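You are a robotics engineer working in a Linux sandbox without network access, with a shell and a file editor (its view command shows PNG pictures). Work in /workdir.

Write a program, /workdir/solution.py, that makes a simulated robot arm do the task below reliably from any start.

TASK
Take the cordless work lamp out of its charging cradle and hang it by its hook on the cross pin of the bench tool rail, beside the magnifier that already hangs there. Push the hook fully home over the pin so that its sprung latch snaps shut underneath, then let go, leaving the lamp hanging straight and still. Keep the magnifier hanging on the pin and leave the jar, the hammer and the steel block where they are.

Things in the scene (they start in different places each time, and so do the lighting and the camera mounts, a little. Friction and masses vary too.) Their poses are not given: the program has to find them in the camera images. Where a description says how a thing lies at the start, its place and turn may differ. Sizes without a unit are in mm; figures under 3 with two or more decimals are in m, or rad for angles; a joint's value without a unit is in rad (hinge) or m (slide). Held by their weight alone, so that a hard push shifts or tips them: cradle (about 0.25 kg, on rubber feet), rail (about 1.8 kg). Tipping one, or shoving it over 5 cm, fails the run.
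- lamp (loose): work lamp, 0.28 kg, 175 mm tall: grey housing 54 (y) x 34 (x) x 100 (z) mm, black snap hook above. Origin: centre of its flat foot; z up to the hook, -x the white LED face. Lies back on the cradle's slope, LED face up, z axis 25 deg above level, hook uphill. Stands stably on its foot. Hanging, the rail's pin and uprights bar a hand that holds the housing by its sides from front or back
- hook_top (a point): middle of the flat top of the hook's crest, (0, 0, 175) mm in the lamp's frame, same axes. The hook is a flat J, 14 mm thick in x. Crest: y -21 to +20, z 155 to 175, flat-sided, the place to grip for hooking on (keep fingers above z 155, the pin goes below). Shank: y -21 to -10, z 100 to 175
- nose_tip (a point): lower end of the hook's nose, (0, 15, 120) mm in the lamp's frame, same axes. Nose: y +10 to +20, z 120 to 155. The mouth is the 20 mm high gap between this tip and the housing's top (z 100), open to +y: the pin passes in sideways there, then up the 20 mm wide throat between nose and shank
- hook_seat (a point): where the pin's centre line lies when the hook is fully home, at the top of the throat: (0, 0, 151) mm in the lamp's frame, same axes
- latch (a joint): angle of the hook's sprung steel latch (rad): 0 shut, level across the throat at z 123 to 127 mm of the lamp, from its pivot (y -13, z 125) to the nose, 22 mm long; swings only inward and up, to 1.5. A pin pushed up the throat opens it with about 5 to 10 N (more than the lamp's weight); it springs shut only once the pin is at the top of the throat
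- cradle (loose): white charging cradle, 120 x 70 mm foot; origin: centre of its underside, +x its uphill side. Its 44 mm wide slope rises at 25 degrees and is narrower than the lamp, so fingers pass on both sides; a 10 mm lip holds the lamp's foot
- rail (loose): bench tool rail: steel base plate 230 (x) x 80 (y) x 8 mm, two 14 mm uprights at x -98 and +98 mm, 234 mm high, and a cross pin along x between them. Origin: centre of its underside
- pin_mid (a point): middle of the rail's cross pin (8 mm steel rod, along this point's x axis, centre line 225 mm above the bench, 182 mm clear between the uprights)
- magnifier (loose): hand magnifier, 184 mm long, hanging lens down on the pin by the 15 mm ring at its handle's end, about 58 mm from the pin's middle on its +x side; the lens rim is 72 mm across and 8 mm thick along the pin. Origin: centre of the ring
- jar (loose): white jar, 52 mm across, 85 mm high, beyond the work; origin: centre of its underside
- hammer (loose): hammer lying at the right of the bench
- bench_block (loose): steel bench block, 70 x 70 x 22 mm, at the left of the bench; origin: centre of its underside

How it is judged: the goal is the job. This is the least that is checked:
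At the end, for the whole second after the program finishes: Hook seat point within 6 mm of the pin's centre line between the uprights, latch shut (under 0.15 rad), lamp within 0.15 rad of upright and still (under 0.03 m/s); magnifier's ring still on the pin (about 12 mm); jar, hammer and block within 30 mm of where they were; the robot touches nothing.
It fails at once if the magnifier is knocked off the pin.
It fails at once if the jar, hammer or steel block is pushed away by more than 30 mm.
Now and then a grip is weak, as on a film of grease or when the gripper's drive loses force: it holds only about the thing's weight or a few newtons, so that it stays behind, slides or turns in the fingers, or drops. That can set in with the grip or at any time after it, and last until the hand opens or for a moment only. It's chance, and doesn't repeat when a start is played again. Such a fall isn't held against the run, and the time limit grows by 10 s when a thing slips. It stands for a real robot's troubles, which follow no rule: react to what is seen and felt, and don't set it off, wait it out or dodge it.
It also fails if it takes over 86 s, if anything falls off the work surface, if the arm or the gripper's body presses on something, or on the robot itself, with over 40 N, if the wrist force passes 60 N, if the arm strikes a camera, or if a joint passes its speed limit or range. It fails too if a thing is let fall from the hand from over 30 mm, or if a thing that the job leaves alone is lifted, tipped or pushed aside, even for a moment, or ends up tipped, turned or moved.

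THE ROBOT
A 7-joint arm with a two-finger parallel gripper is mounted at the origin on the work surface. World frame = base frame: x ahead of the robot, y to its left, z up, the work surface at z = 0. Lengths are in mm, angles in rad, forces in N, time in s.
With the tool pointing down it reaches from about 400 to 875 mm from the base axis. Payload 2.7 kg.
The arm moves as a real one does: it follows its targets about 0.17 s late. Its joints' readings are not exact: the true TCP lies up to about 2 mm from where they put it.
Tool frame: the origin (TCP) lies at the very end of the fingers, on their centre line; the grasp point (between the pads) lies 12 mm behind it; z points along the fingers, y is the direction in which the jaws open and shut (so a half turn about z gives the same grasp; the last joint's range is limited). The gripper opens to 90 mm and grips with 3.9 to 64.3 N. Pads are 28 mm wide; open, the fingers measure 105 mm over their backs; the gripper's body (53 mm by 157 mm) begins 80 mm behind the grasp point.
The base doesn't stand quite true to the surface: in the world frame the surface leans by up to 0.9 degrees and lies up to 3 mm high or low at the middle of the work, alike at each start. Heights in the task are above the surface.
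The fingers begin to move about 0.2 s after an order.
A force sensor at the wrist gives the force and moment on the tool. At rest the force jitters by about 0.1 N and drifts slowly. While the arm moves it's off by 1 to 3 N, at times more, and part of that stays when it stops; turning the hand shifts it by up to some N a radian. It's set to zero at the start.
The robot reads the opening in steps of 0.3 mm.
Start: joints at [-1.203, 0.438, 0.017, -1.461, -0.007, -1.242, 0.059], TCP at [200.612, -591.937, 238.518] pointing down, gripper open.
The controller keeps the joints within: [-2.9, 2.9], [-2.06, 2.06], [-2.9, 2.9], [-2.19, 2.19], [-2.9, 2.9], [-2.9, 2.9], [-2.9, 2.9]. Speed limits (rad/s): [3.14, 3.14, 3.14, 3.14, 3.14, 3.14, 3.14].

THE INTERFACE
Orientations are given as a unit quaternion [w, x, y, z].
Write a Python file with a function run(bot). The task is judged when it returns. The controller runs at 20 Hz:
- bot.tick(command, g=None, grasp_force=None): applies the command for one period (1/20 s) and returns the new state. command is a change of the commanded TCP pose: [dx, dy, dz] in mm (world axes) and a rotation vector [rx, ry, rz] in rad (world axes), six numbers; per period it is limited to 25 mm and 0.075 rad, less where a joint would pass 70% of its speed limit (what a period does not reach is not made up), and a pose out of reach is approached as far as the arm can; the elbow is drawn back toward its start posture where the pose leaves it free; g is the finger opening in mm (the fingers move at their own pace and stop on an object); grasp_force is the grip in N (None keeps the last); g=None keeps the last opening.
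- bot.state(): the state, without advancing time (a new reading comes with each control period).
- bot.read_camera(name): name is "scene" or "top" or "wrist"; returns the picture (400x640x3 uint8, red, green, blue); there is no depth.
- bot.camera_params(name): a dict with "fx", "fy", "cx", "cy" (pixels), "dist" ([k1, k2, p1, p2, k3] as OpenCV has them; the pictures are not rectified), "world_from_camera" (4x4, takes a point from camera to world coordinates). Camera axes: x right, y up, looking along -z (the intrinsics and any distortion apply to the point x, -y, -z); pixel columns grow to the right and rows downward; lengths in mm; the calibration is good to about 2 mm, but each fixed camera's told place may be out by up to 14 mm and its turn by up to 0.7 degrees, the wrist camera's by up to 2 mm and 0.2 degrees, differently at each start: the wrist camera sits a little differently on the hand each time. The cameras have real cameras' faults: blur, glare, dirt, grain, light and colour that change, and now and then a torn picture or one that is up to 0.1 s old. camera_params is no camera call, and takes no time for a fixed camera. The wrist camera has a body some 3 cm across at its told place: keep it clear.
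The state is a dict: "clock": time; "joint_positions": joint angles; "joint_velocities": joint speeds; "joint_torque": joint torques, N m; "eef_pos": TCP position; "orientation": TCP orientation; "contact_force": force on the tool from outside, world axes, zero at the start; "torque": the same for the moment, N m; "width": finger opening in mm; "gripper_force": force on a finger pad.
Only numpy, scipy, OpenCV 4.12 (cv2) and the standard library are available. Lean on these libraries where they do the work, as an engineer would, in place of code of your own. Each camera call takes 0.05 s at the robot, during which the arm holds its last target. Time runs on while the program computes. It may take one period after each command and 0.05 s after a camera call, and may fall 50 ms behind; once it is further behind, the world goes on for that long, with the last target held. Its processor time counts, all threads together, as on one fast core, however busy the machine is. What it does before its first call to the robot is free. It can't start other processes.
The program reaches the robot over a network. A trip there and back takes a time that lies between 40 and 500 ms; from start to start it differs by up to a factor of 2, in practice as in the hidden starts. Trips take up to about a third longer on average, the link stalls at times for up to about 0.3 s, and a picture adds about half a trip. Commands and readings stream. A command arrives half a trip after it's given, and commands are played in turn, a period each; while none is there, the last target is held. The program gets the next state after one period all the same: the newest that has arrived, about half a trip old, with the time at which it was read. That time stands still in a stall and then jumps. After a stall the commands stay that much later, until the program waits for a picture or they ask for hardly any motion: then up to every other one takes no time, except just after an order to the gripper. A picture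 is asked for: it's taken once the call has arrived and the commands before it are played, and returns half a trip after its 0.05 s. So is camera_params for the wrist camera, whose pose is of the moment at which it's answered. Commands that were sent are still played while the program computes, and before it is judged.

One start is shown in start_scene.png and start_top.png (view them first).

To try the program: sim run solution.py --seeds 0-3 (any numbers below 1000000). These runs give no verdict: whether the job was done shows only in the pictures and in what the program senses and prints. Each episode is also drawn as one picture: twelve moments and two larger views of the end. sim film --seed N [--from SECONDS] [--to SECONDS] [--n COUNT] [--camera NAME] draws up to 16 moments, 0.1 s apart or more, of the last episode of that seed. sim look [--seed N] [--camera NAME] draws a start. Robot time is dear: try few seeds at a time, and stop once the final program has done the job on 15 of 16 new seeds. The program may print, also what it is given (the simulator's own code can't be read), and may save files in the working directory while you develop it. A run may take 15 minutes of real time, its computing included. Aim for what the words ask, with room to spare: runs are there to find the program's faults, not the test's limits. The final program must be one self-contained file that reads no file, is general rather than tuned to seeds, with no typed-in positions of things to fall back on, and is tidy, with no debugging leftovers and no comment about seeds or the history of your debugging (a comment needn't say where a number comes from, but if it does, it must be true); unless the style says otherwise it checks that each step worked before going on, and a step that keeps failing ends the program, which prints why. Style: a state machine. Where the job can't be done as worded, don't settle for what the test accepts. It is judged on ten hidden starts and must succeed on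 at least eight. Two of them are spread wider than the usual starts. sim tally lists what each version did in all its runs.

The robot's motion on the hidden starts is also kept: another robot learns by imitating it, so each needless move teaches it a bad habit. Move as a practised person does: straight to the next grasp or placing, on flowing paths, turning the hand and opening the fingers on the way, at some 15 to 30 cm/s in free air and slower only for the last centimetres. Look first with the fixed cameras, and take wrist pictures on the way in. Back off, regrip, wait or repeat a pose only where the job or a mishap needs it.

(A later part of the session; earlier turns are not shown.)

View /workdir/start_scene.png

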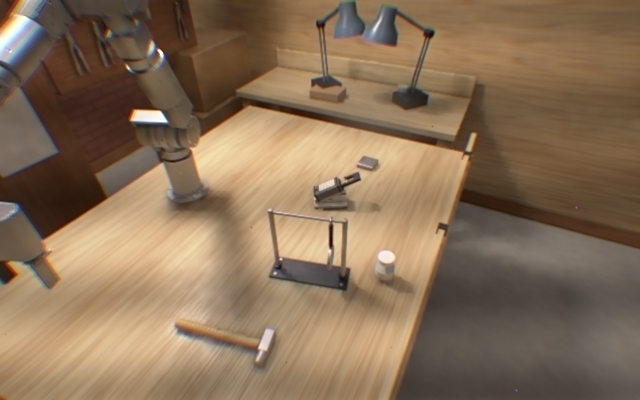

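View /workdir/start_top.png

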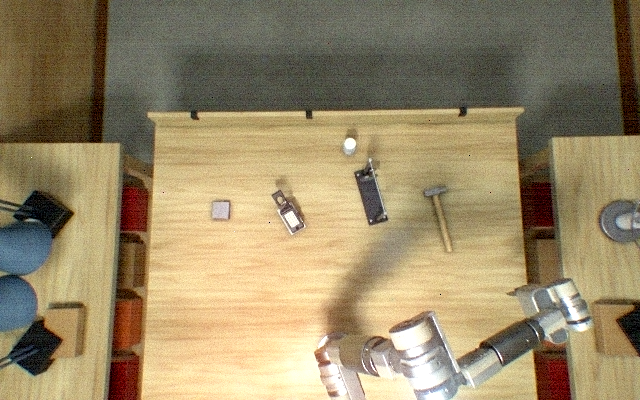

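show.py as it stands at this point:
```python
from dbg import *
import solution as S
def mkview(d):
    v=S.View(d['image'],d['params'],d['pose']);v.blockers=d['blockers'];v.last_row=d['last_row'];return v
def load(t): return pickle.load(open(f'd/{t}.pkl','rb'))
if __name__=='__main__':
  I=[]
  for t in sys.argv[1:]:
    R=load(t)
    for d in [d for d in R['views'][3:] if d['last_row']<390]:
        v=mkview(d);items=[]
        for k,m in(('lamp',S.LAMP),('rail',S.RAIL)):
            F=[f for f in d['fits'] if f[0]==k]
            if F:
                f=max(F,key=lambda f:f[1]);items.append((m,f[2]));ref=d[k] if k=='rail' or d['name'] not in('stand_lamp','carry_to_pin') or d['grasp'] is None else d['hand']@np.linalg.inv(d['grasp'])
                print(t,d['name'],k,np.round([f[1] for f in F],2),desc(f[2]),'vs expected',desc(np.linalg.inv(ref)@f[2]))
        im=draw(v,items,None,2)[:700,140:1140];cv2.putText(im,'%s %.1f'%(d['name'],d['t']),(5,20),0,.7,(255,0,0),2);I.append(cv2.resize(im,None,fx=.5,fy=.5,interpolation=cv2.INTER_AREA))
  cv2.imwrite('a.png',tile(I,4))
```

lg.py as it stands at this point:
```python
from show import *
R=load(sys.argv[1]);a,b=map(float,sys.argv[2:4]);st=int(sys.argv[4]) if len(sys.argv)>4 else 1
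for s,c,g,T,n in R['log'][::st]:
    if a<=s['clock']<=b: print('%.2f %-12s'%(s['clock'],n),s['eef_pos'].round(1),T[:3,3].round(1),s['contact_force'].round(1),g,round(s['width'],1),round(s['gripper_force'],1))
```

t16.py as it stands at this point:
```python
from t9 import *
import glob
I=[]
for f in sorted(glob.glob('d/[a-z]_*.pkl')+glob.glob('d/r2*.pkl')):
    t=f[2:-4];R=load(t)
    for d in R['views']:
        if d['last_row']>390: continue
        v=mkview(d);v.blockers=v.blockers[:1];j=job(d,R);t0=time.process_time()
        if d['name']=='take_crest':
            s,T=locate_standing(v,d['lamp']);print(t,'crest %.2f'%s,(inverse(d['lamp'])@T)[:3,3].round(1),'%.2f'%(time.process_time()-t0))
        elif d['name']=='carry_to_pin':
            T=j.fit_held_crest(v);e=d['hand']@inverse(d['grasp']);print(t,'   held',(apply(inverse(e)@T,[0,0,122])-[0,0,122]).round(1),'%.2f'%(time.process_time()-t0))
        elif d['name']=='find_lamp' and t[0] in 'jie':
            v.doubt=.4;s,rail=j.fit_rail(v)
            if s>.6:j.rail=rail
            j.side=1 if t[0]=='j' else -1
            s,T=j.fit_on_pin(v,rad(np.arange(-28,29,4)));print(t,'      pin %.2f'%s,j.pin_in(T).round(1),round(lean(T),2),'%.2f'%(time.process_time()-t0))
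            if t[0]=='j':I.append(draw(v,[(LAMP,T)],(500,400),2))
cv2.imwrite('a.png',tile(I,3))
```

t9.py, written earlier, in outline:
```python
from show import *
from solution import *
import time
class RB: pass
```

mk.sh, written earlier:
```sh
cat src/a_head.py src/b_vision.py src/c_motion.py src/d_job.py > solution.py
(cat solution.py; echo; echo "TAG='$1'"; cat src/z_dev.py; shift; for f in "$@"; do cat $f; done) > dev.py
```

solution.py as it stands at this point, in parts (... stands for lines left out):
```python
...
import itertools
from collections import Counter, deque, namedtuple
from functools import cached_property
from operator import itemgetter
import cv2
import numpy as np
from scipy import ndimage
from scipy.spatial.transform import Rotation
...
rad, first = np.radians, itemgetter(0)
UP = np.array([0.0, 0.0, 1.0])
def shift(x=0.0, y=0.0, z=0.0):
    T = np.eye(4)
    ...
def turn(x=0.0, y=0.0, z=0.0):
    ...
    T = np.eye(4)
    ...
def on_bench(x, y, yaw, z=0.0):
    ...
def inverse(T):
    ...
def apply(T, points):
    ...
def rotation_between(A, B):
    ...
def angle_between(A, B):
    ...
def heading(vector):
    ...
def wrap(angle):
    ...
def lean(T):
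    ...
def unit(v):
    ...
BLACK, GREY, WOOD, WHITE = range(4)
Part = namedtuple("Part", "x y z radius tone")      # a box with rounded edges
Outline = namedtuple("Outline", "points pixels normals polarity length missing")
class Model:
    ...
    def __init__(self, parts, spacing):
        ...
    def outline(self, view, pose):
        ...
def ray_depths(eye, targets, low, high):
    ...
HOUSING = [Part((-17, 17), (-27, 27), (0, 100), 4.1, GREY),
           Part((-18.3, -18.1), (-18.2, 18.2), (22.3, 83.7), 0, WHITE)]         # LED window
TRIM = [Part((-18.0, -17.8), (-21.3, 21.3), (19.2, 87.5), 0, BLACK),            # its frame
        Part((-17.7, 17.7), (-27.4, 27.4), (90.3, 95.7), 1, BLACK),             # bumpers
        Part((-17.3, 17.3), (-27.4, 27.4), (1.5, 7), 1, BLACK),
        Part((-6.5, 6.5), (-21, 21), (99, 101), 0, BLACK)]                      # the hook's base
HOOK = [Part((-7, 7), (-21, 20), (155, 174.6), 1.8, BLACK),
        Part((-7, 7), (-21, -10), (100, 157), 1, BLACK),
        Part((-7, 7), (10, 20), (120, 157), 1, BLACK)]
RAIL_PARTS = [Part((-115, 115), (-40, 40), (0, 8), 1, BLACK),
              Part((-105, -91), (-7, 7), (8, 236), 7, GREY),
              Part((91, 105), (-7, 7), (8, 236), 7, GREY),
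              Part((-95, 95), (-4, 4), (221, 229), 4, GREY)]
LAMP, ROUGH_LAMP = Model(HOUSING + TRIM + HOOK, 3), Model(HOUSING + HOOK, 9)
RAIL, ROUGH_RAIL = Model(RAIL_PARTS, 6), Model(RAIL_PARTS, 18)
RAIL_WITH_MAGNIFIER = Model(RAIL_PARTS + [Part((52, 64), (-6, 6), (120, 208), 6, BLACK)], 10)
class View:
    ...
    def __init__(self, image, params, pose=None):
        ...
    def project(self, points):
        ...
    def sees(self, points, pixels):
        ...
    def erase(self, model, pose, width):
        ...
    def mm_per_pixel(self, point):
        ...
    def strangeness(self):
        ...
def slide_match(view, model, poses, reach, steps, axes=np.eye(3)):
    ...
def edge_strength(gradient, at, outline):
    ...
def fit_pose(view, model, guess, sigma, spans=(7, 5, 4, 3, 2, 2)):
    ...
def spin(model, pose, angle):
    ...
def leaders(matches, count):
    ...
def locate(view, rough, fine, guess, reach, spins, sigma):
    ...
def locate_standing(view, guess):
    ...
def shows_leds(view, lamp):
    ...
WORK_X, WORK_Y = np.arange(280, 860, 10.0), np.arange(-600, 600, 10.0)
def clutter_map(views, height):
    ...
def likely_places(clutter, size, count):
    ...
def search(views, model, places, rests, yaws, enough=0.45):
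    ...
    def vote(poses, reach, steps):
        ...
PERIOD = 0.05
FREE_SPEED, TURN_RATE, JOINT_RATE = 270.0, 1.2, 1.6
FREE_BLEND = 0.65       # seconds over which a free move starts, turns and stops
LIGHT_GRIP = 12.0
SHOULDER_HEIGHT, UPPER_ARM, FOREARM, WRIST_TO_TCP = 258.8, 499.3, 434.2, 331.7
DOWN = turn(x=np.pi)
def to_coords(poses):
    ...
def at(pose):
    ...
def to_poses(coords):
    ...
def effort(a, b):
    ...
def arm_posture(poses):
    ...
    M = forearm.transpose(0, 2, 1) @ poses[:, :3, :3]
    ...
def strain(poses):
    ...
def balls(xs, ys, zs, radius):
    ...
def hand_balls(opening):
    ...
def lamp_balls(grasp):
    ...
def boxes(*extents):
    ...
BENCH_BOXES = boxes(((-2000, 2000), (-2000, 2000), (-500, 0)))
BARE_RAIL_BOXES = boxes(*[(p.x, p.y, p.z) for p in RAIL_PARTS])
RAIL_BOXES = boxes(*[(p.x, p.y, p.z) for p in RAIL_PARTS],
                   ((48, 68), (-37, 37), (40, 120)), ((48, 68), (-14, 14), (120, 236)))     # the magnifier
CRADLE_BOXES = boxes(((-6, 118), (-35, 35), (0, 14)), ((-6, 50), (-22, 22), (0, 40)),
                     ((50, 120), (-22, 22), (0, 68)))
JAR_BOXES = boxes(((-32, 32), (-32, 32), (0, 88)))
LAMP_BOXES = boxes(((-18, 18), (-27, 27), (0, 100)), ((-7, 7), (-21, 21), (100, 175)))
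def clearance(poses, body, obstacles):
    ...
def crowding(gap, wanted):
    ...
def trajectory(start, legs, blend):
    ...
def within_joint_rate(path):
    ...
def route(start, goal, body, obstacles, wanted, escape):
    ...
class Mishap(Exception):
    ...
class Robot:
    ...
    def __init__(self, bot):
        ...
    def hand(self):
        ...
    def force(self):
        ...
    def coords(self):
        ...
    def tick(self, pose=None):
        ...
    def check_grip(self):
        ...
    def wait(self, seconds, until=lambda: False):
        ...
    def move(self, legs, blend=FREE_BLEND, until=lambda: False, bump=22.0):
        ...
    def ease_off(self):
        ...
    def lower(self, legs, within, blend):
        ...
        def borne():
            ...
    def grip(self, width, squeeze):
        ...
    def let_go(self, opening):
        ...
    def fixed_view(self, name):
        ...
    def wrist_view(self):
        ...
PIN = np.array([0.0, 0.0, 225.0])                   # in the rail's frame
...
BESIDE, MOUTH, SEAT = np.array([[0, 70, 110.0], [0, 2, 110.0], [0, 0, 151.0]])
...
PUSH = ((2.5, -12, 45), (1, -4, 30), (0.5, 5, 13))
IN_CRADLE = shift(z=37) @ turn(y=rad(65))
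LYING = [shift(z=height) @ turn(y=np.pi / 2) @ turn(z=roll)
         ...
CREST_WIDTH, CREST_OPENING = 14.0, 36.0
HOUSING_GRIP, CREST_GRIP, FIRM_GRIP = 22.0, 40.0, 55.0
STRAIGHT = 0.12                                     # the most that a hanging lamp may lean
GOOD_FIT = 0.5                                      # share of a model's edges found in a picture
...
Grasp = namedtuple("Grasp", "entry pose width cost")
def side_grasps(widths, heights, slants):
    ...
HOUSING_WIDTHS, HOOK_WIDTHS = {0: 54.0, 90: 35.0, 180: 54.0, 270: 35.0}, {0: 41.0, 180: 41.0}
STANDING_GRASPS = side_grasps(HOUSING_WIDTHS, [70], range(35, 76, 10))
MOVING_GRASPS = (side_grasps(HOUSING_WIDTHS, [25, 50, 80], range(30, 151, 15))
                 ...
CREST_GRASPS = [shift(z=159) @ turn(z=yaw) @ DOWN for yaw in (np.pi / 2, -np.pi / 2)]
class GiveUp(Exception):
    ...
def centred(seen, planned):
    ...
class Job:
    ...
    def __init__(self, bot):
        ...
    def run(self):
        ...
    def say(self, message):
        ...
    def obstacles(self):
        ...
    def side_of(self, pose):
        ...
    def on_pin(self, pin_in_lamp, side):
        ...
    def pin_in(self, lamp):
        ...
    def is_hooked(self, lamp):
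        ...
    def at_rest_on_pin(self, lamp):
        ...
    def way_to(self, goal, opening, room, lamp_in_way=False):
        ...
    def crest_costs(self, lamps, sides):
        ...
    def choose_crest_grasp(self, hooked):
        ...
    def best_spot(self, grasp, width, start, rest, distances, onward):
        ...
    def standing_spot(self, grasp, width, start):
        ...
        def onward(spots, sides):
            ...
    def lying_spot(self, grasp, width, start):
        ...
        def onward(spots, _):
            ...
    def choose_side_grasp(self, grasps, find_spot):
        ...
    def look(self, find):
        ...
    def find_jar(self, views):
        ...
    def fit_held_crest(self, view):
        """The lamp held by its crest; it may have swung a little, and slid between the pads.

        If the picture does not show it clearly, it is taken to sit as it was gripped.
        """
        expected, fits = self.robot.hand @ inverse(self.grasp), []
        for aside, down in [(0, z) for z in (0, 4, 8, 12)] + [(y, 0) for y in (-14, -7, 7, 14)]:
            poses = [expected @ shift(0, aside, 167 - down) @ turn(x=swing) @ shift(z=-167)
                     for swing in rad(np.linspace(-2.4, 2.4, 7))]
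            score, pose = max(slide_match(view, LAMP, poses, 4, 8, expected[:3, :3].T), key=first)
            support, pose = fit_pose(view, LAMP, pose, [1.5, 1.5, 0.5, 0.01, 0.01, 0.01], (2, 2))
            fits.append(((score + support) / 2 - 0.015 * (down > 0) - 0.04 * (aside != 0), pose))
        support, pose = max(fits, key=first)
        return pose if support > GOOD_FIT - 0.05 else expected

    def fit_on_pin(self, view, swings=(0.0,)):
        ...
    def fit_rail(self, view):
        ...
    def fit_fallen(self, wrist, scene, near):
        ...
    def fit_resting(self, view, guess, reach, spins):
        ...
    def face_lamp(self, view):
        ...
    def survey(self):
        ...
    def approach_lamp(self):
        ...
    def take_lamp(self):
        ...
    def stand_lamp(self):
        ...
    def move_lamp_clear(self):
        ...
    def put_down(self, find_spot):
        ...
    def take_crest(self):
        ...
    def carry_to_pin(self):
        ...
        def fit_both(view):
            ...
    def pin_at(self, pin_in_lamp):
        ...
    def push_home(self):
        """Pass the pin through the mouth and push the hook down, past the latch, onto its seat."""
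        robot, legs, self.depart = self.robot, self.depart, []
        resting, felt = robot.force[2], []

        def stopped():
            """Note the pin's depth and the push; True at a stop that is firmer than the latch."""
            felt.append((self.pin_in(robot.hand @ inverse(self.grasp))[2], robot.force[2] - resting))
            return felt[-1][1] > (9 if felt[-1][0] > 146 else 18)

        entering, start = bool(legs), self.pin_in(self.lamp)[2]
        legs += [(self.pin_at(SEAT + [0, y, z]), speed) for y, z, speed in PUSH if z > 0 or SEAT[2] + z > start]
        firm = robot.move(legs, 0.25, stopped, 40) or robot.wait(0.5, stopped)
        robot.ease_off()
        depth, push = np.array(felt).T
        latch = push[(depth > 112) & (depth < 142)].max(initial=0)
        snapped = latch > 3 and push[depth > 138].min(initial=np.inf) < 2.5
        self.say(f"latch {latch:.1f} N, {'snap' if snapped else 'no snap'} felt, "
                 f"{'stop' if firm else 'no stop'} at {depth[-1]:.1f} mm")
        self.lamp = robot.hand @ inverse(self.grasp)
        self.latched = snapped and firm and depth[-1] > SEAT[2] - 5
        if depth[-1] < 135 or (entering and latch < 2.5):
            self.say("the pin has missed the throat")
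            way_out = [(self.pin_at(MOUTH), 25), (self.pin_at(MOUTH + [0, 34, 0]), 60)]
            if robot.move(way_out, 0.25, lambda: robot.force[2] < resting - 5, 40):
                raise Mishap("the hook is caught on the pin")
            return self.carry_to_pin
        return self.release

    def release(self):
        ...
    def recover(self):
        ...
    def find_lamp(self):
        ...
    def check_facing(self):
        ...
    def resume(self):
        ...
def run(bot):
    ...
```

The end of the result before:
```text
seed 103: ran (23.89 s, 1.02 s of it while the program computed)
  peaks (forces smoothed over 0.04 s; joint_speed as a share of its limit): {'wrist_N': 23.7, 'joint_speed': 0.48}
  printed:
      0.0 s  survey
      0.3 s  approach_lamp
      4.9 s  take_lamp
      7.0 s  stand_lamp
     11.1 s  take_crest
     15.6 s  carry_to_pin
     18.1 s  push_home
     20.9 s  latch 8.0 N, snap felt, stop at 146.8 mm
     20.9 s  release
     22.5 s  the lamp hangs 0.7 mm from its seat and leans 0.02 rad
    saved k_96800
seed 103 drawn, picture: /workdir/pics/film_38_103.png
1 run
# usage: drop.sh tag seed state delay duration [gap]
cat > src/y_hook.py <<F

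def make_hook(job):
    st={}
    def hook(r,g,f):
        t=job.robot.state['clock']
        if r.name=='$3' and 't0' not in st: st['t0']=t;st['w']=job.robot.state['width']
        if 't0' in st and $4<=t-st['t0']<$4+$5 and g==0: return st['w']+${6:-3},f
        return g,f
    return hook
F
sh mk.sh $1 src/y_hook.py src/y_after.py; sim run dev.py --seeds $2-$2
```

```bash
cd /workdir && python3 show.py k_96800 2>/dev/null; python3 lg.py k_96800 19.4 21.6
```

```text
k_96800 take_crest lamp [0.7  0.7  0.7  0.53 0.54 0.71 0.71 0.61 0.53 0.52] [556.2 -56.   -1.7 -79.5   0.6   0.4] vs expected [ 0.2  1.4 -0.1  0.5  0.6  0.4]
k_96800 carry_to_pin lamp [0.67 0.68 0.63 0.57 0.52 0.65 0.64 0.45] [ 532.2 -212.5  110.  -170.1   -0.2    0.1] vs expected [-0.4  0.  -4.  -0.  -0.   0.1]
k_96800 carry_to_pin rail [0.79 0.79 0.79] [ 545.9 -303.7   -3.6    6.7    0.     0.5] vs expected [ -1.8 -22.8  -3.6  -3.3   0.    0.5]
k_96800 release lamp [0.69 0.66 0.61 0.56] [ 549.5 -304.6   69.9 -173.2    1.    -0.4] vs expected [-3.2 -0.6 -4.6  0.1  1.  -0.1]
19.40 push_home    [ 542.6 -280.6  272.6] [ 544.  -291.2  271.7] [ 0.1  0.1 -2.2] 0.0 13.9 40.0
19.44 push_home    [ 543.1 -282.7  272.5] [ 544.3 -294.2  271.6] [-0.8 -0.7 -2.5] 0.0 13.9 40.0
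19.50 push_home    [ 543.8 -285.8  272.5] [ 544.7 -297.2  271.6] [-1.  -0.3 -1.5] 0.0 13.9 40.0
19.55 push_home    [ 544.4 -288.3  272.5] [ 545.  -299.9  271.4] [-1.  -0.6 -1.6] 0.0 13.9 40.0
19.60 push_home    [ 544.9 -291.   272.4] [ 545.2 -301.9  270.6] [-0.7 -0.4 -2. ] 0.0 13.9 40.0
19.64 push_home    [ 545.1 -293.6  272.4] [ 545.3 -302.9  269.2] [-0.5 -0.2 -2.6] 0.0 13.9 40.0
19.69 push_home    [ 545.3 -296.8  272.3] [ 545.3 -303.1  267.1] [-0.4 -0.5 -2.5] 0.0 13.9 40.0
19.74 push_home    [ 545.4 -299.4  271.8] [ 545.3 -303.   264.9] [ 0.4 -0.9 -2.2] 0.0 13.9 40.0
19.79 push_home    [ 545.1 -301.1  270.8] [ 545.3 -303.   262.6] [ 0.1 -1.2 -2.4] 0.0 13.9 40.0
19.85 push_home    [ 544.9 -302.   269.6] [ 545.3 -302.9  260.4] [-0.1 -0.5 -1.5] 0.0 13.9 40.0
19.90 push_home    [ 545.8 -302.9  268.9] [ 545.3 -302.8  258.1] [ 0.1 -0.6 -1.8] 0.0 13.9 40.0
19.95 push_home    [ 547.2 -303.7  267.8] [ 545.3 -302.8  255.9] [ 0.9 -0.7 -2.9] 0.0 13.9 40.0
20.00 push_home    [ 547.5 -303.8  266. ] [ 545.3 -302.7  253.6] [-0.4  0.8  4.9] 0.0 13.9 40.0
20.05 push_home    [ 547.5 -303.7  264.1] [ 545.3 -302.7  251.4] [-0.8  0.1  4.8] 0.0 13.9 40.0
20.10 push_home    [ 547.4 -303.7  261.9] [ 545.3 -302.6  249.1] [0.8 0.9 5.3] 0.0 13.9 40.0
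20.14 push_home    [ 547.2 -303.2  259.7] [ 545.3 -302.6  246.9] [-0.7  1.1  3.9] 0.0 13.9 40.0
20.20 push_home    [ 546.8 -302.3  256.5] [ 545.3 -302.5  244.7] [-0.2  2.7  3.7] 0.0 13.9 40.0
20.24 push_home    [ 546.7 -301.8  254. ] [ 545.3 -302.6  242.7] [-0.3  2.6  2.6] 0.0 13.9 40.0
20.29 push_home    [ 546.5 -301.5  251.1] [ 545.3 -302.7  241. ] [-0.   2.6  1.2] 0.0 13.9 40.0
20.34 push_home    [ 546.2 -301.3  248.2] [ 545.3 -303.   239.5] [-0.   3.8  0.7] 0.0 13.9 40.0
20.39 push_home    [ 545.8 -301.3  245.4] [ 545.4 -303.2  238. ] [ 1.   2.3 -1.8] 0.0 13.9 40.0
20.45 push_home    [ 545.4 -302.9  242.6] [ 545.4 -303.5  236.6] [ 1.  -1.4 -2.1] 0.0 13.9 40.0
20.49 push_home    [ 545.  -303.8  241.1] [ 545.4 -303.7  235.3] [ 0.1 -1.1 -2.8] 0.0 13.9 40.0
20.55 push_home    [ 544.8 -304.4  239.2] [ 545.4 -303.8  234.3] [-0.3 -1.2 -2.6] 0.0 13.9 40.0
20.59 push_home    [ 544.8 -304.6  238.1] [ 545.4 -303.9  233.5] [ 0.1 -0.6 -2.3] 0.0 13.9 40.0
20.65 push_home    [ 545.  -304.7  236.7] [ 545.4 -303.9  232.8] [-0.3 -0.4 -2.1] 0.0 13.9 40.0
20.70 push_home    [ 545.1 -304.7  235.7] [ 545.4 -304.   232.2] [ 0.2 -0.1 -2.3] 0.0 13.9 40.0
20.75 push_home    [ 545.2 -304.7  234.9] [ 545.4 -304.   231.5] [-0.6  0.2  1.4] 0.0 13.9 40.0
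20.79 push_home    [ 545.2 -304.8  234.8] [ 545.5 -304.   230.9] [-1.3  1.4  7.1] 0.0 13.9 40.0
20.85 push_home    [ 545.6 -305.1  234.7] [ 545.5 -304.1  230.2] [-2.   1.4 10. ] 0.0 13.9 40.0
20.90 push_home    [ 545.9 -305.4  234.6] [ 545.3 -304.4  232.5] [-3.1  1.8 14.7] 0.0 13.9 40.0
20.95 release      [ 546.  -305.5  234.5] [ 545.2 -304.8  234.8] [-3.4  3.1 18.4] 36.0 13.9 40.0
20.99 release      [ 546.1 -305.6  234.5] [ 545.2 -304.8  234.8] [-2.9  3.  19.6] 36.0 13.9 40.0
21.04 release      [ 546.2 -305.7  234.5] [ 545.2 -304.8  234.8] [-3.5  3.4 21.2] 36.0 13.9 40.0
21.09 release      [ 546.3 -305.8  234.5] [ 545.2 -304.8  234.8] [-3.7  4.3 23.1] 36.0 13.9 40.0
21.14 release      [ 546.4 -306.   234.4] [ 545.2 -304.8  234.8] [-3.6  3.9 23.3] 36.0 13.9 40.0
21.20 release      [ 546.4 -306.   234.1] [ 545.2 -304.8  234.8] [-0.8  0.4  0.8] 36.0 14.7 0.0
21.25 release      [ 546.2 -305.8  233.7] [ 545.2 -304.8  234.8] [-0.  -0.4  1.5] 36.0 18.6 0.0
21.29 release      [ 546.  -305.8  233.2] [ 545.2 -304.8  234.8] [-0.1 -0.9 -0.9] 36.0 23.0 0.0
21.35 release      [ 546.  -305.8  232.9] [ 545.2 -304.8  234.8] [-0.2 -0.9 -0.7] 36.0 29.6 0.0
21.40 release      [ 545.9 -305.8  232.7] [ 545.2 -304.8  235.2] [-0.2 -1.  -0.9] 36.0 33.8 0.0
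21.44 release      [ 545.9 -305.8  232.6] [ 545.2 -304.8  236.2] [ 0.1 -0.8 -0.2] 36.0 35.2 0.0
21.50 release      [ 545.9 -305.7  232.4] [ 545.2 -304.8  238.1] [-0.2 -0.5 -0.9] 36.0 35.7 0.0
21.54 release      [ 546.  -305.8  232.8] [ 545.2 -304.8  241.1] [-0.1 -0.2 -0.5] 36.0 36.0 0.0
21.59 release      [ 546.  -305.7  233.6] [ 545.2 -304.8  245.4] [ 1.  -0.9  0.2] 36.0 36.0 0.0
```

```bash
cd /workdir && sed -i 's/- 0.015 \* (down > 0) - 0.04 \* (aside != 0), pose/- 0.035 * bool(aside or down), pose/' src/d_job.py && sh mk.sh x && python3 t16.py 2>&1 | grep held; md5sum solution.py; sim run solution.py --seeds 104-107
```

```text
a_96697    held [-0.6 -0.8 -0. ] 0.23
b_93636    held [-1.4  0.   0. ] 0.24
c_96717    held [-1.5 -0.2  0. ] 0.24
d_92939    held [-0.3 -1.6  0. ] 0.24
e_97397    held [-1.8 -0.1 -0. ] 0.23
e_97397    held [-1.4 -0.3 -0. ] 0.23
f_94348    held [-0.1 -1.8  0. ] 0.24
f_97412    held [ 1.   0.1 -0. ] 0.24
g_93195    held [-0.8 -0.6  0.1] 0.25
g_93195    held [ 0.8 -0.2  0. ] 0.24
h_93505    held [-1.  -0.7  0.1] 0.24
i_94238    held [-2.1 -0.   0. ] 0.23
j_96800    held [-0.7 13.3  0. ] 0.23
j_96800    held [0.2 8.6 0.1] 0.23
j_96800    held [ 0.1 12.4  0. ] 0.24
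k_96800    held [-0.4  0.6  0. ] 0.24
r2_93314    held [-0.6  0.9  0.1] 0.29
r2_95274    held [-1.3  3.2 -0. ] 0.24
r2_97538    held [-2.5 -0.6  0.1] 0.25
r2_97911    held [-0.5 -1.3  0.1] 0.24
4e4b1a0cf5ef5e2ae0bde2320c832874  solution.py
seed 104: ran (21.13 s, 0.88 s of it while the program computed)
  peaks (forces smoothed over 0.04 s; joint_speed as a share of its limit): {'wrist_N': 15.98, 'joint_speed': 0.48}
  printed:
      0.0 s  survey
      0.3 s  approach_lamp
      3.5 s  take_lamp
      5.5 s  stand_lamp
      9.0 s  take_crest
     13.4 s  carry_to_pin
     15.5 s  push_home
     18.2 s  latch 8.4 N, snap felt, stop at 147.7 mm
     18.2 s  release
     19.8 s  the lamp hangs 0.7 mm from its seat and leans 0.03 rad
seed 105: ran (22.26 s, 0.92 s of it while the program computed)
  peaks (forces smoothed over 0.04 s; joint_speed as a share of its limit): {'wrist_N': 17.62, 'joint_speed': 0.35}
  printed:
      0.0 s  survey
      0.5 s  approach_lamp
      4.1 s  take_lamp
      6.2 s  stand_lamp
      9.7 s  take_crest
     14.3 s  carry_to_pin
     16.3 s  push_home
     19.1 s  latch 8.9 N, snap felt, stop at 151.5 mm
     19.1 s  release
     20.9 s  the lamp hangs 8.4 mm from its seat and leans 0.01 rad
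seed 106: ran (25.07 s, 0.84 s of it while the program computed)
  peaks (forces smoothed over 0.04 s; joint_speed as a share of its limit): {'wrist_N': 27.74, 'joint_speed': 0.48}
  printed:
      0.0 s  survey
      0.4 s  approach_lamp
      5.5 s  take_lamp
      7.6 s  stand_lamp
     11.2 s  take_crest
     15.6 s  carry_to_pin
     18.6 s  push_home
     21.7 s  latch 8.0 N, snap felt, stop at 152.4 mm
     21.7 s  release
     23.7 s  the lamp hangs 1.0 mm from its seat and leans 0.02 rad
seed 107: ran (20.87 s, 0.82 s of it while the program computed)
  peaks (forces smoothed over 0.04 s; joint_speed as a share of its limit): {'wrist_N': 21.77, 'joint_speed': 0.39}
  printed:
      0.0 s  survey
      0.4 s  approach_lamp
      3.6 s  take_lamp
      5.7 s  stand_lamp
      9.1 s  take_crest
     13.2 s  carry_to_pin
     15.1 s  push_home
     17.9 s  latch 8.7 N, snap felt, stop at 146.8 mm
     17.9 s  release
     19.5 s  the lamp hangs 2.4 mm from its seat and leans 0.03 rad
seed 104 drawn, picture: /workdir/pics/film_42_104.png
seed 105 drawn, picture: /workdir/pics/film_42_105.png
seed 106 drawn, picture: /workdir/pics/film_42_106.png
seed 107 drawn, picture: /workdir/pics/film_42_107.png
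4 run
```

```bash
cd /workdir && cat > ends.py <<'E'
import cv2,sys,glob,os,numpy as np
I=[]
for s in sys.argv[1:]:
    f=max(glob.glob(f'pics/film_*_{s}.png'),key=os.path.getmtime);m=cv2.imread(f)
    a=np.vstack([m[:225,:300],m[450:675,900:]]);r=np.hstack([a,m[675:1125,:600]]);cv2.putText(r,s,(310,440),0,1,(0,255,255),2);I.append(r)
while len(I)%2:I.append(0*I[0])
cv2.imwrite('a.png',np.vstack([np.hstack(I[i:i+2]) for i in range(0,len(I),2)]))
E
python3 ends.py 104 105 106 107; sim film --seed 105 --from 18.5 --to 22.2 --n 12 --camera wrist
```

View /workdir/a.png

```text
picture: /workdir/pics/part_1_105.png
```

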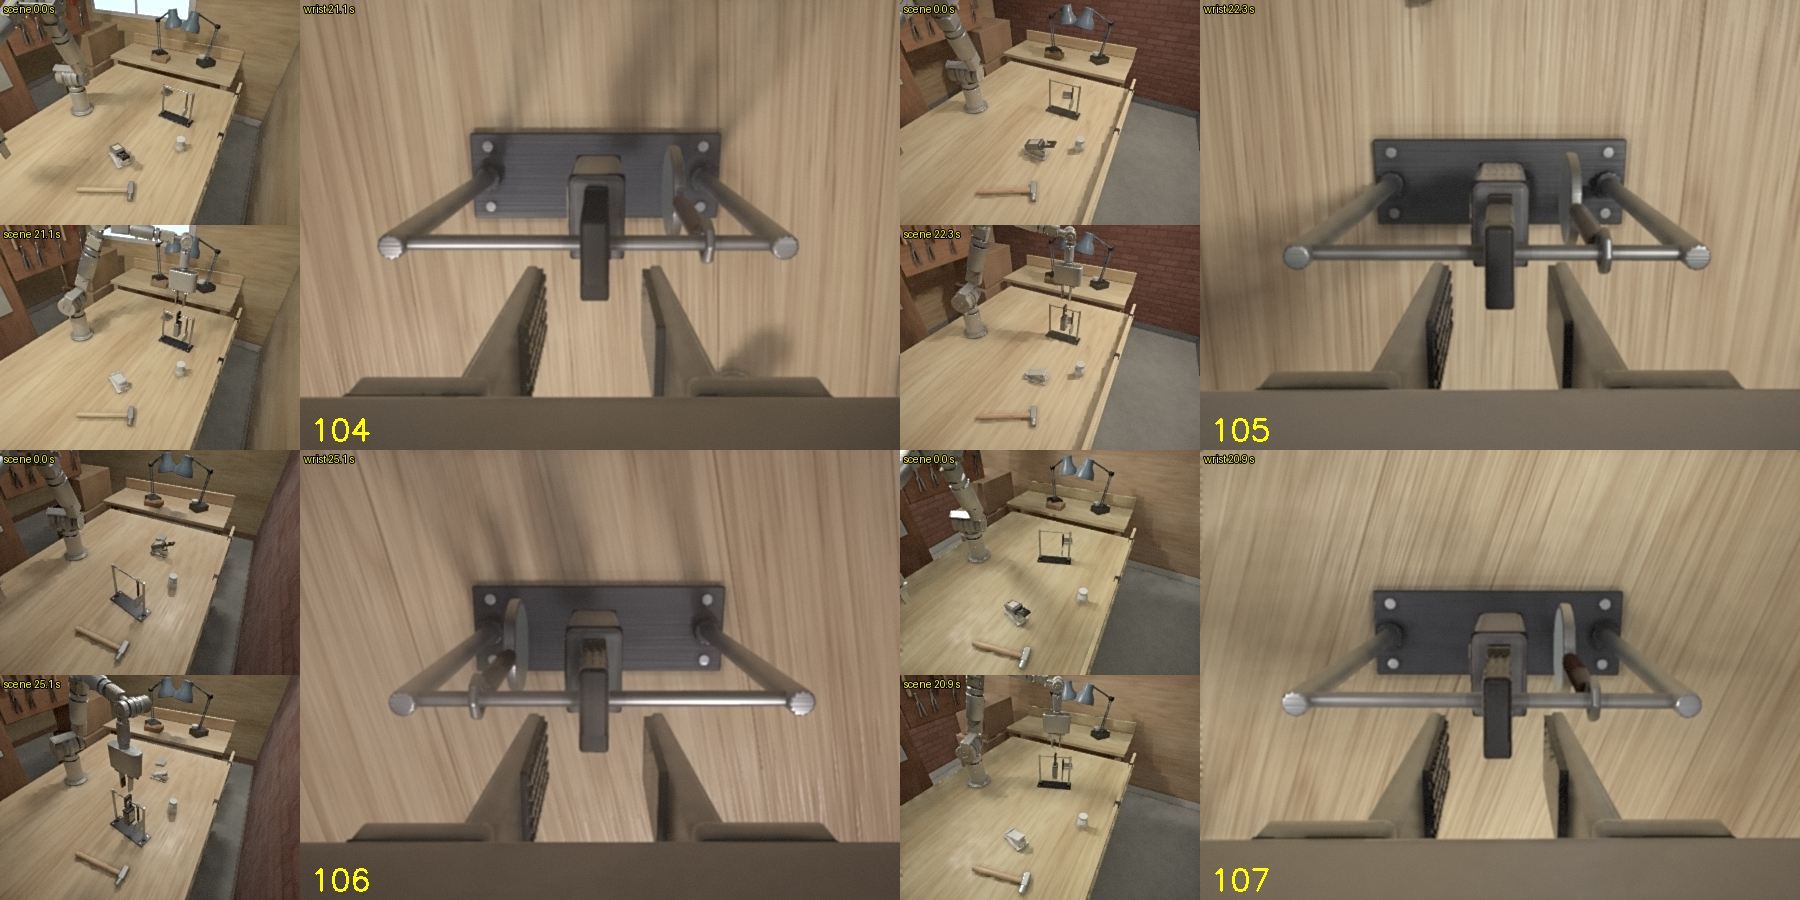

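```bash
cd /workdir && sh mk.sh l && sim run dev.py --seeds 105 | tail -6; cat > t17.py <<'E'
from t9 import *
import glob
def fit2(self,view,swings=(0.,)):
        view.blockers.append((self.rail, *BARE_RAIL_BOXES))
        along = self.rail[:3, 0] * (inverse(self.rail) @ self.lamp)[0, 3]
        poses = [shift(*along) @ self.on_pin(np.zeros(3), self.side) @ turn(x=swing) @ shift(z=-z)
                 for z in range(151, 118, -4) for swing in swings]
        M=slide_match(view, LAMP, poses, 5, 5)
        poses = [M[0][1]]+leaders(M, 4)
        F=[fit_pose(view, LAMP, pose, [3, 3, 3, 0.04, 0.04, 0.04]) for pose in poses]
        view.blockers.pop()
        return F
for f in sorted(glob.glob('d/[a-z]_*.pkl')+glob.glob('d/r2*.pkl')):
    t=f[2:-4];R=load(t)
    for d in R['views']:
        if d['name']!='release':continue
        v=mkview(d);v.blockers=v.blockers[:1];j=job(d,R)
        j.side=1 if (inverse(j.rail)@j.lamp)[1,1]<0 else -1
        s,T=j.fit_on_pin(v);t0=time.process_time();F=fit2(j,v)
        print(t,'%.2f'%s,j.pin_in(T)[1:].round(1),'|',*['%.2f %s'%(s,j.pin_in(T)[1:].round()) for s,T in F],'%.2f'%(time.process_time()-t0))
E
python3 t17.py 2>&1 | grep -v Gimb
```

```text
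     18.9 s  latch 8.8 N, snap felt, stop at 151.5 mm
     18.9 s  release
     20.6 s  the lamp hangs 0.8 mm from its seat and leans 0.02 rad
    saved l_93536
seed 105 drawn, picture: /workdir/pics/film_43_105.png
1 run
a_96697 0.72 [  1.4 151. ] | 0.72 [  1. 151.] 0.69 [  0. 148.] 0.72 [  1. 151.] 0.64 [ -1. 144.] 0.58 [ -3. 140.] 0.11
b_93636 0.74 [ -1.  151.8] | 0.75 [ -1. 151.] 0.70 [ -2. 148.] 0.75 [ -1. 151.] 0.66 [ -4. 144.] 0.61 [ -5. 140.] 0.12
c_96717 0.76 [  0.3 148.5] | 0.75 [  1. 151.] 0.75 [  1. 151.] 0.76 [  0. 148.] 0.70 [ -1. 144.] 0.64 [ -2. 140.] 0.12
d_92939 0.74 [  1.1 118.7] | 0.40 [  6. 151.] 0.74 [  1. 119.] 0.73 [  2. 122.] 0.71 [  2. 126.] 0.65 [  2. 130.] 0.11
d_92939 0.80 [ -0.3 151.6] | 0.80 [ -0. 152.] 0.79 [ -1. 148.] 0.80 [ -0. 152.] 0.73 [ -3. 144.] 0.68 [ -4. 141.] 0.12
e_97397 0.70 [  0.1 151.7] | 0.71 [  0. 152.] 0.71 [  0. 152.] 0.67 [ -1. 149.] 0.62 [ -3. 144.] 0.57 [ -4. 141.] 0.11
f_94348 0.69 [  0.4 152. ] | 0.71 [  0. 152.] 0.71 [  0. 152.] 0.66 [  2. 148.] 0.62 [  3. 144.] 0.57 [  5. 140.] 0.11
f_97412 0.71 [  1.3 148.5] | 0.70 [  0. 151.] 0.71 [  1. 148.] 0.70 [  0. 151.] 0.66 [  3. 144.] 0.58 [  4. 140.] 0.11
g_93195 0.75 [ -1.5 151.5] | 0.75 [ -2. 151.] 0.75 [ -2. 151.] 0.73 [ -3. 148.] 0.68 [ -4. 144.] 0.65 [ -5. 140.] 0.12
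h_93505 0.75 [ -1.7 152.4] | 0.74 [ -2. 152.] 0.74 [ -2. 152.] 0.68 [ -3. 148.] 0.63 [ -4. 144.] 0.61 [ -6. 140.] 0.12
j_96800 0.25 [  4.5 139.1] | 0.21 [  2. 151.] 0.22 [  1. 147.] 0.21 [ -0. 143.] 0.19 [ -1. 139.] 0.24 [  5. 123.] 0.11
j_96800 0.25 [  3.2 135.1] | 0.23 [  2. 151.] 0.22 [  0. 143.] 0.23 [  1. 147.] 0.22 [ -1. 139.] 0.24 [  1. 131.] 0.11
k_96800 0.69 [ -0.3 151.6] | 0.69 [ -0. 151.] 0.69 [ -0. 151.] 0.65 [ -2. 148.] 0.61 [ -3. 144.] 0.58 [ -4. 140.] 0.11
l_93536 0.71 [  0.6 151.4] | 0.71 [  1. 151.] 0.71 [  1. 151.] 0.68 [ -1. 148.] 0.64 [ -2. 144.] 0.59 [ -3. 140.] 0.11
r2_93314 0.74 [  0.2 151.1] | 0.74 [  0. 151.] 0.74 [  0. 151.] 0.74 [ -1. 148.] 0.68 [ -3. 144.] 0.64 [ -4. 141.] 0.11
r2_95274 0.77 [ -2.2 151.8] | 0.77 [ -2. 152.] 0.77 [ -2. 152.] 0.71 [ -4. 148.] 0.66 [ -5. 144.] 0.60 [ -6. 140.] 0.11
r2_97538 0.65 [  0.  147.8] | 0.69 [  1. 151.] 0.65 [ -0. 147.] 0.69 [  1. 151.] 0.61 [ -1. 144.] 0.59 [ -2. 140.] 0.12
r2_97911 0.72 [ -0.6 151.4] | 0.72 [ -1. 151.] 0.70 [ -2. 148.] 0.72 [ -1. 151.] 0.66 [ -4. 144.] 0.61 [ -5. 140.] 0.11
```

```bash
cd /workdir && python3 - <<'E'
p='src/d_job.py';s=open(p).read()
def rep(a,b):
    global s
    assert a in s,a
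    s=s.replace(a,b)
rep('''        along = self.rail[:3, 0] * (inverse(self.rail) @ self.lamp)[0, 3]
        poses = [shift(*along) @ self.on_pin(np.zeros(3), self.side) @ turn(x=swing) @ shift(z=-z)
                 for z in range(151, 118, -4) for swing in swings]
        poses = leaders(slide_match(view, ROUGH_LAMP, poses, 5, 5), 4)
''','''        along = self.rail[:3, 0] * (inverse(self.rail) @ self.lamp)[0, 3]
        pivot = shift(*along) @ self.on_pin(np.zeros(3), self.side)
        poses = [pivot @ turn(x=swing) @ shift(z=-z) for z in range(151, 118, -4) for swing in swings]
        poses = [pivot @ shift(*-SEAT), *leaders(slide_match(view, LAMP, poses, 5, 5), 4)]
''')
rep("(9 if felt[-1][0] > 146 else 18)","(9 if felt[-1][0] > 143 else 18)")
rep("depth[-1] > SEAT[2] - 5","depth[-1] > 143")
open(p,'w').write(s)
E
sh mk.sh x; python3 t17.py 2>&1 | grep -v Gimb | cut -c1-32;  python3 t16.py 2>&1 | grep pin; awk 'length>120' solution.py; md5sum solution.py; sim run solution.py --seeds 108-111
```

```text
a_96697 0.72 [  1.3 150.8] | 0.7
b_93636 0.75 [ -1.2 151.4] | 0.7
c_96717 0.76 [  0.2 148.1] | 0.7
d_92939 0.74 [  1.1 118.7] | 0.4
d_92939 0.80 [ -0.3 151.6] | 0.8
e_97397 0.71 [  0.1 151.7] | 0.7
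f_94348 0.71 [  0.5 151.9] | 0.7
f_97412 0.71 [  1.3 148.5] | 0.7
g_93195 0.75 [ -1.5 151.5] | 0.7
h_93505 0.75 [ -1.8 152.2] | 0.7
j_96800 0.24 [  5.3 123. ] | 0.2
j_96800 0.24 [  1.2 131.2] | 0.2
k_96800 0.69 [ -0.4 151.4] | 0.6
l_93536 0.72 [  0.5 151.2] | 0.7
r2_93314 0.74 [  0.2 151. ] | 0.
r2_95274 0.77 [ -2.3 151.5] | 0.
r2_97538 0.69 [  1.2 151.2] | 0.
r2_97911 0.72 [ -0.6 151.4] | 0.
e_97397       pin 0.16 [  0.   -1.7 146.6] 0.22 0.47
e_97397       pin 0.26 [  0.   -1.3 120.1] 0.5 0.61
i_94238       pin 0.42 [  0.   -1.  135.1] 0.01 0.59
i_94238       pin 0.39 [  0.   -2.6 134.6] 0.14 0.56
i_94238       pin 0.31 [  0.   -5.1 153.9] 0.5 0.58
i_94238       pin 0.33 [  0.    2.2 141.5] 0.5 0.56
i_94238       pin 0.32 [  0.    4.2 140.8] 0.49 0.58
j_96800       pin 0.21 [  0.    2.  118.6] 0.13 0.60
j_96800       pin 0.67 [  0.   -0.3 151.3] 0.3 0.60
j_96800       pin 0.51 [  0.    5.7 140.5] 0.33 0.63
j_96800       pin 0.63 [  0.   -2.1 151.4] 0.3 0.57
j_96800       pin 0.57 [  0.    0.4 150.3] 0.33 0.61
f33095715fa33b55565377e8b0fd6ede  solution.py
seed 108: ran (21.73 s, 0.71 s of it while the program computed)
  peaks (forces smoothed over 0.04 s; joint_speed as a share of its limit): {'wrist_N': 14.86, 'joint_speed': 0.47}
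  printed:
      0.0 s  survey
      0.3 s  approach_lamp
      3.3 s  take_lamp
      5.2 s  stand_lamp
      9.0 s  take_crest
     13.6 s  carry_to_pin
     15.7 s  push_home
     18.7 s  latch 7.4 N, snap felt, stop at 151.8 mm
     18.7 s  release
     20.3 s  the lamp hangs 0.8 mm from its seat and leans 0.02 rad
seed 109: ran (23.58 s, 0.73 s of it while the program computed)
  peaks (forces smoothed over 0.04 s; joint_speed as a share of its limit): {'wrist_N': 16.43, 'joint_speed': 0.47}
  printed:
      0.0 s  survey
      0.4 s  approach_lamp
      4.9 s  take_lamp
      6.8 s  stand_lamp
     10.5 s  take_crest
     14.8 s  carry_to_pin
     17.4 s  push_home
     20.6 s  latch 8.2 N, snap felt, stop at 153.6 mm
     20.6 s  release
     22.2 s  the lamp hangs 1.9 mm from its seat and leans 0.02 rad
seed 110: ran (23.97 s, 0.77 s of it while the program computed)
  peaks (forces smoothed over 0.04 s; joint_speed as a share of its limit): {'wrist_N': 16.75, 'joint_speed': 0.47}
  printed:
      0.0 s  survey
      0.3 s  approach_lamp
      5.0 s  take_lamp
      7.0 s  stand_lamp
     10.5 s  take_crest
     14.9 s  carry_to_pin
     17.5 s  push_home
     20.8 s  latch 7.6 N, snap felt, stop at 154.0 mm
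     20.8 s  release
     22.6 s  the lamp hangs 1.9 mm from its seat and leans 0.02 rad
seed 111: ran (21.62 s, 0.92 s of it while the program computed)
  peaks (forces smoothed over 0.04 s; joint_speed as a share of its limit): {'wrist_N': 21.58, 'joint_speed': 0.37}
  printed:
      0.0 s  survey
      0.5 s  approach_lamp
      3.3 s  take_lamp
      5.4 s  stand_lamp
      9.3 s  take_crest
     13.5 s  carry_to_pin
     15.3 s  push_home
     18.4 s  latch 8.7 N, snap felt, stop at 152.4 mm
     18.4 s  release
     20.2 s  the lamp hangs 0.9 mm from its seat and leans 0.02 rad
seed 108 drawn, picture: /workdir/pics/film_47_108.png
seed 109 drawn, picture: /workdir/pics/film_47_109.png
seed 110 drawn, picture: /workdir/pics/film_47_110.png
seed 111 drawn, picture: /workdir/pics/film_47_111.png
4 run
```

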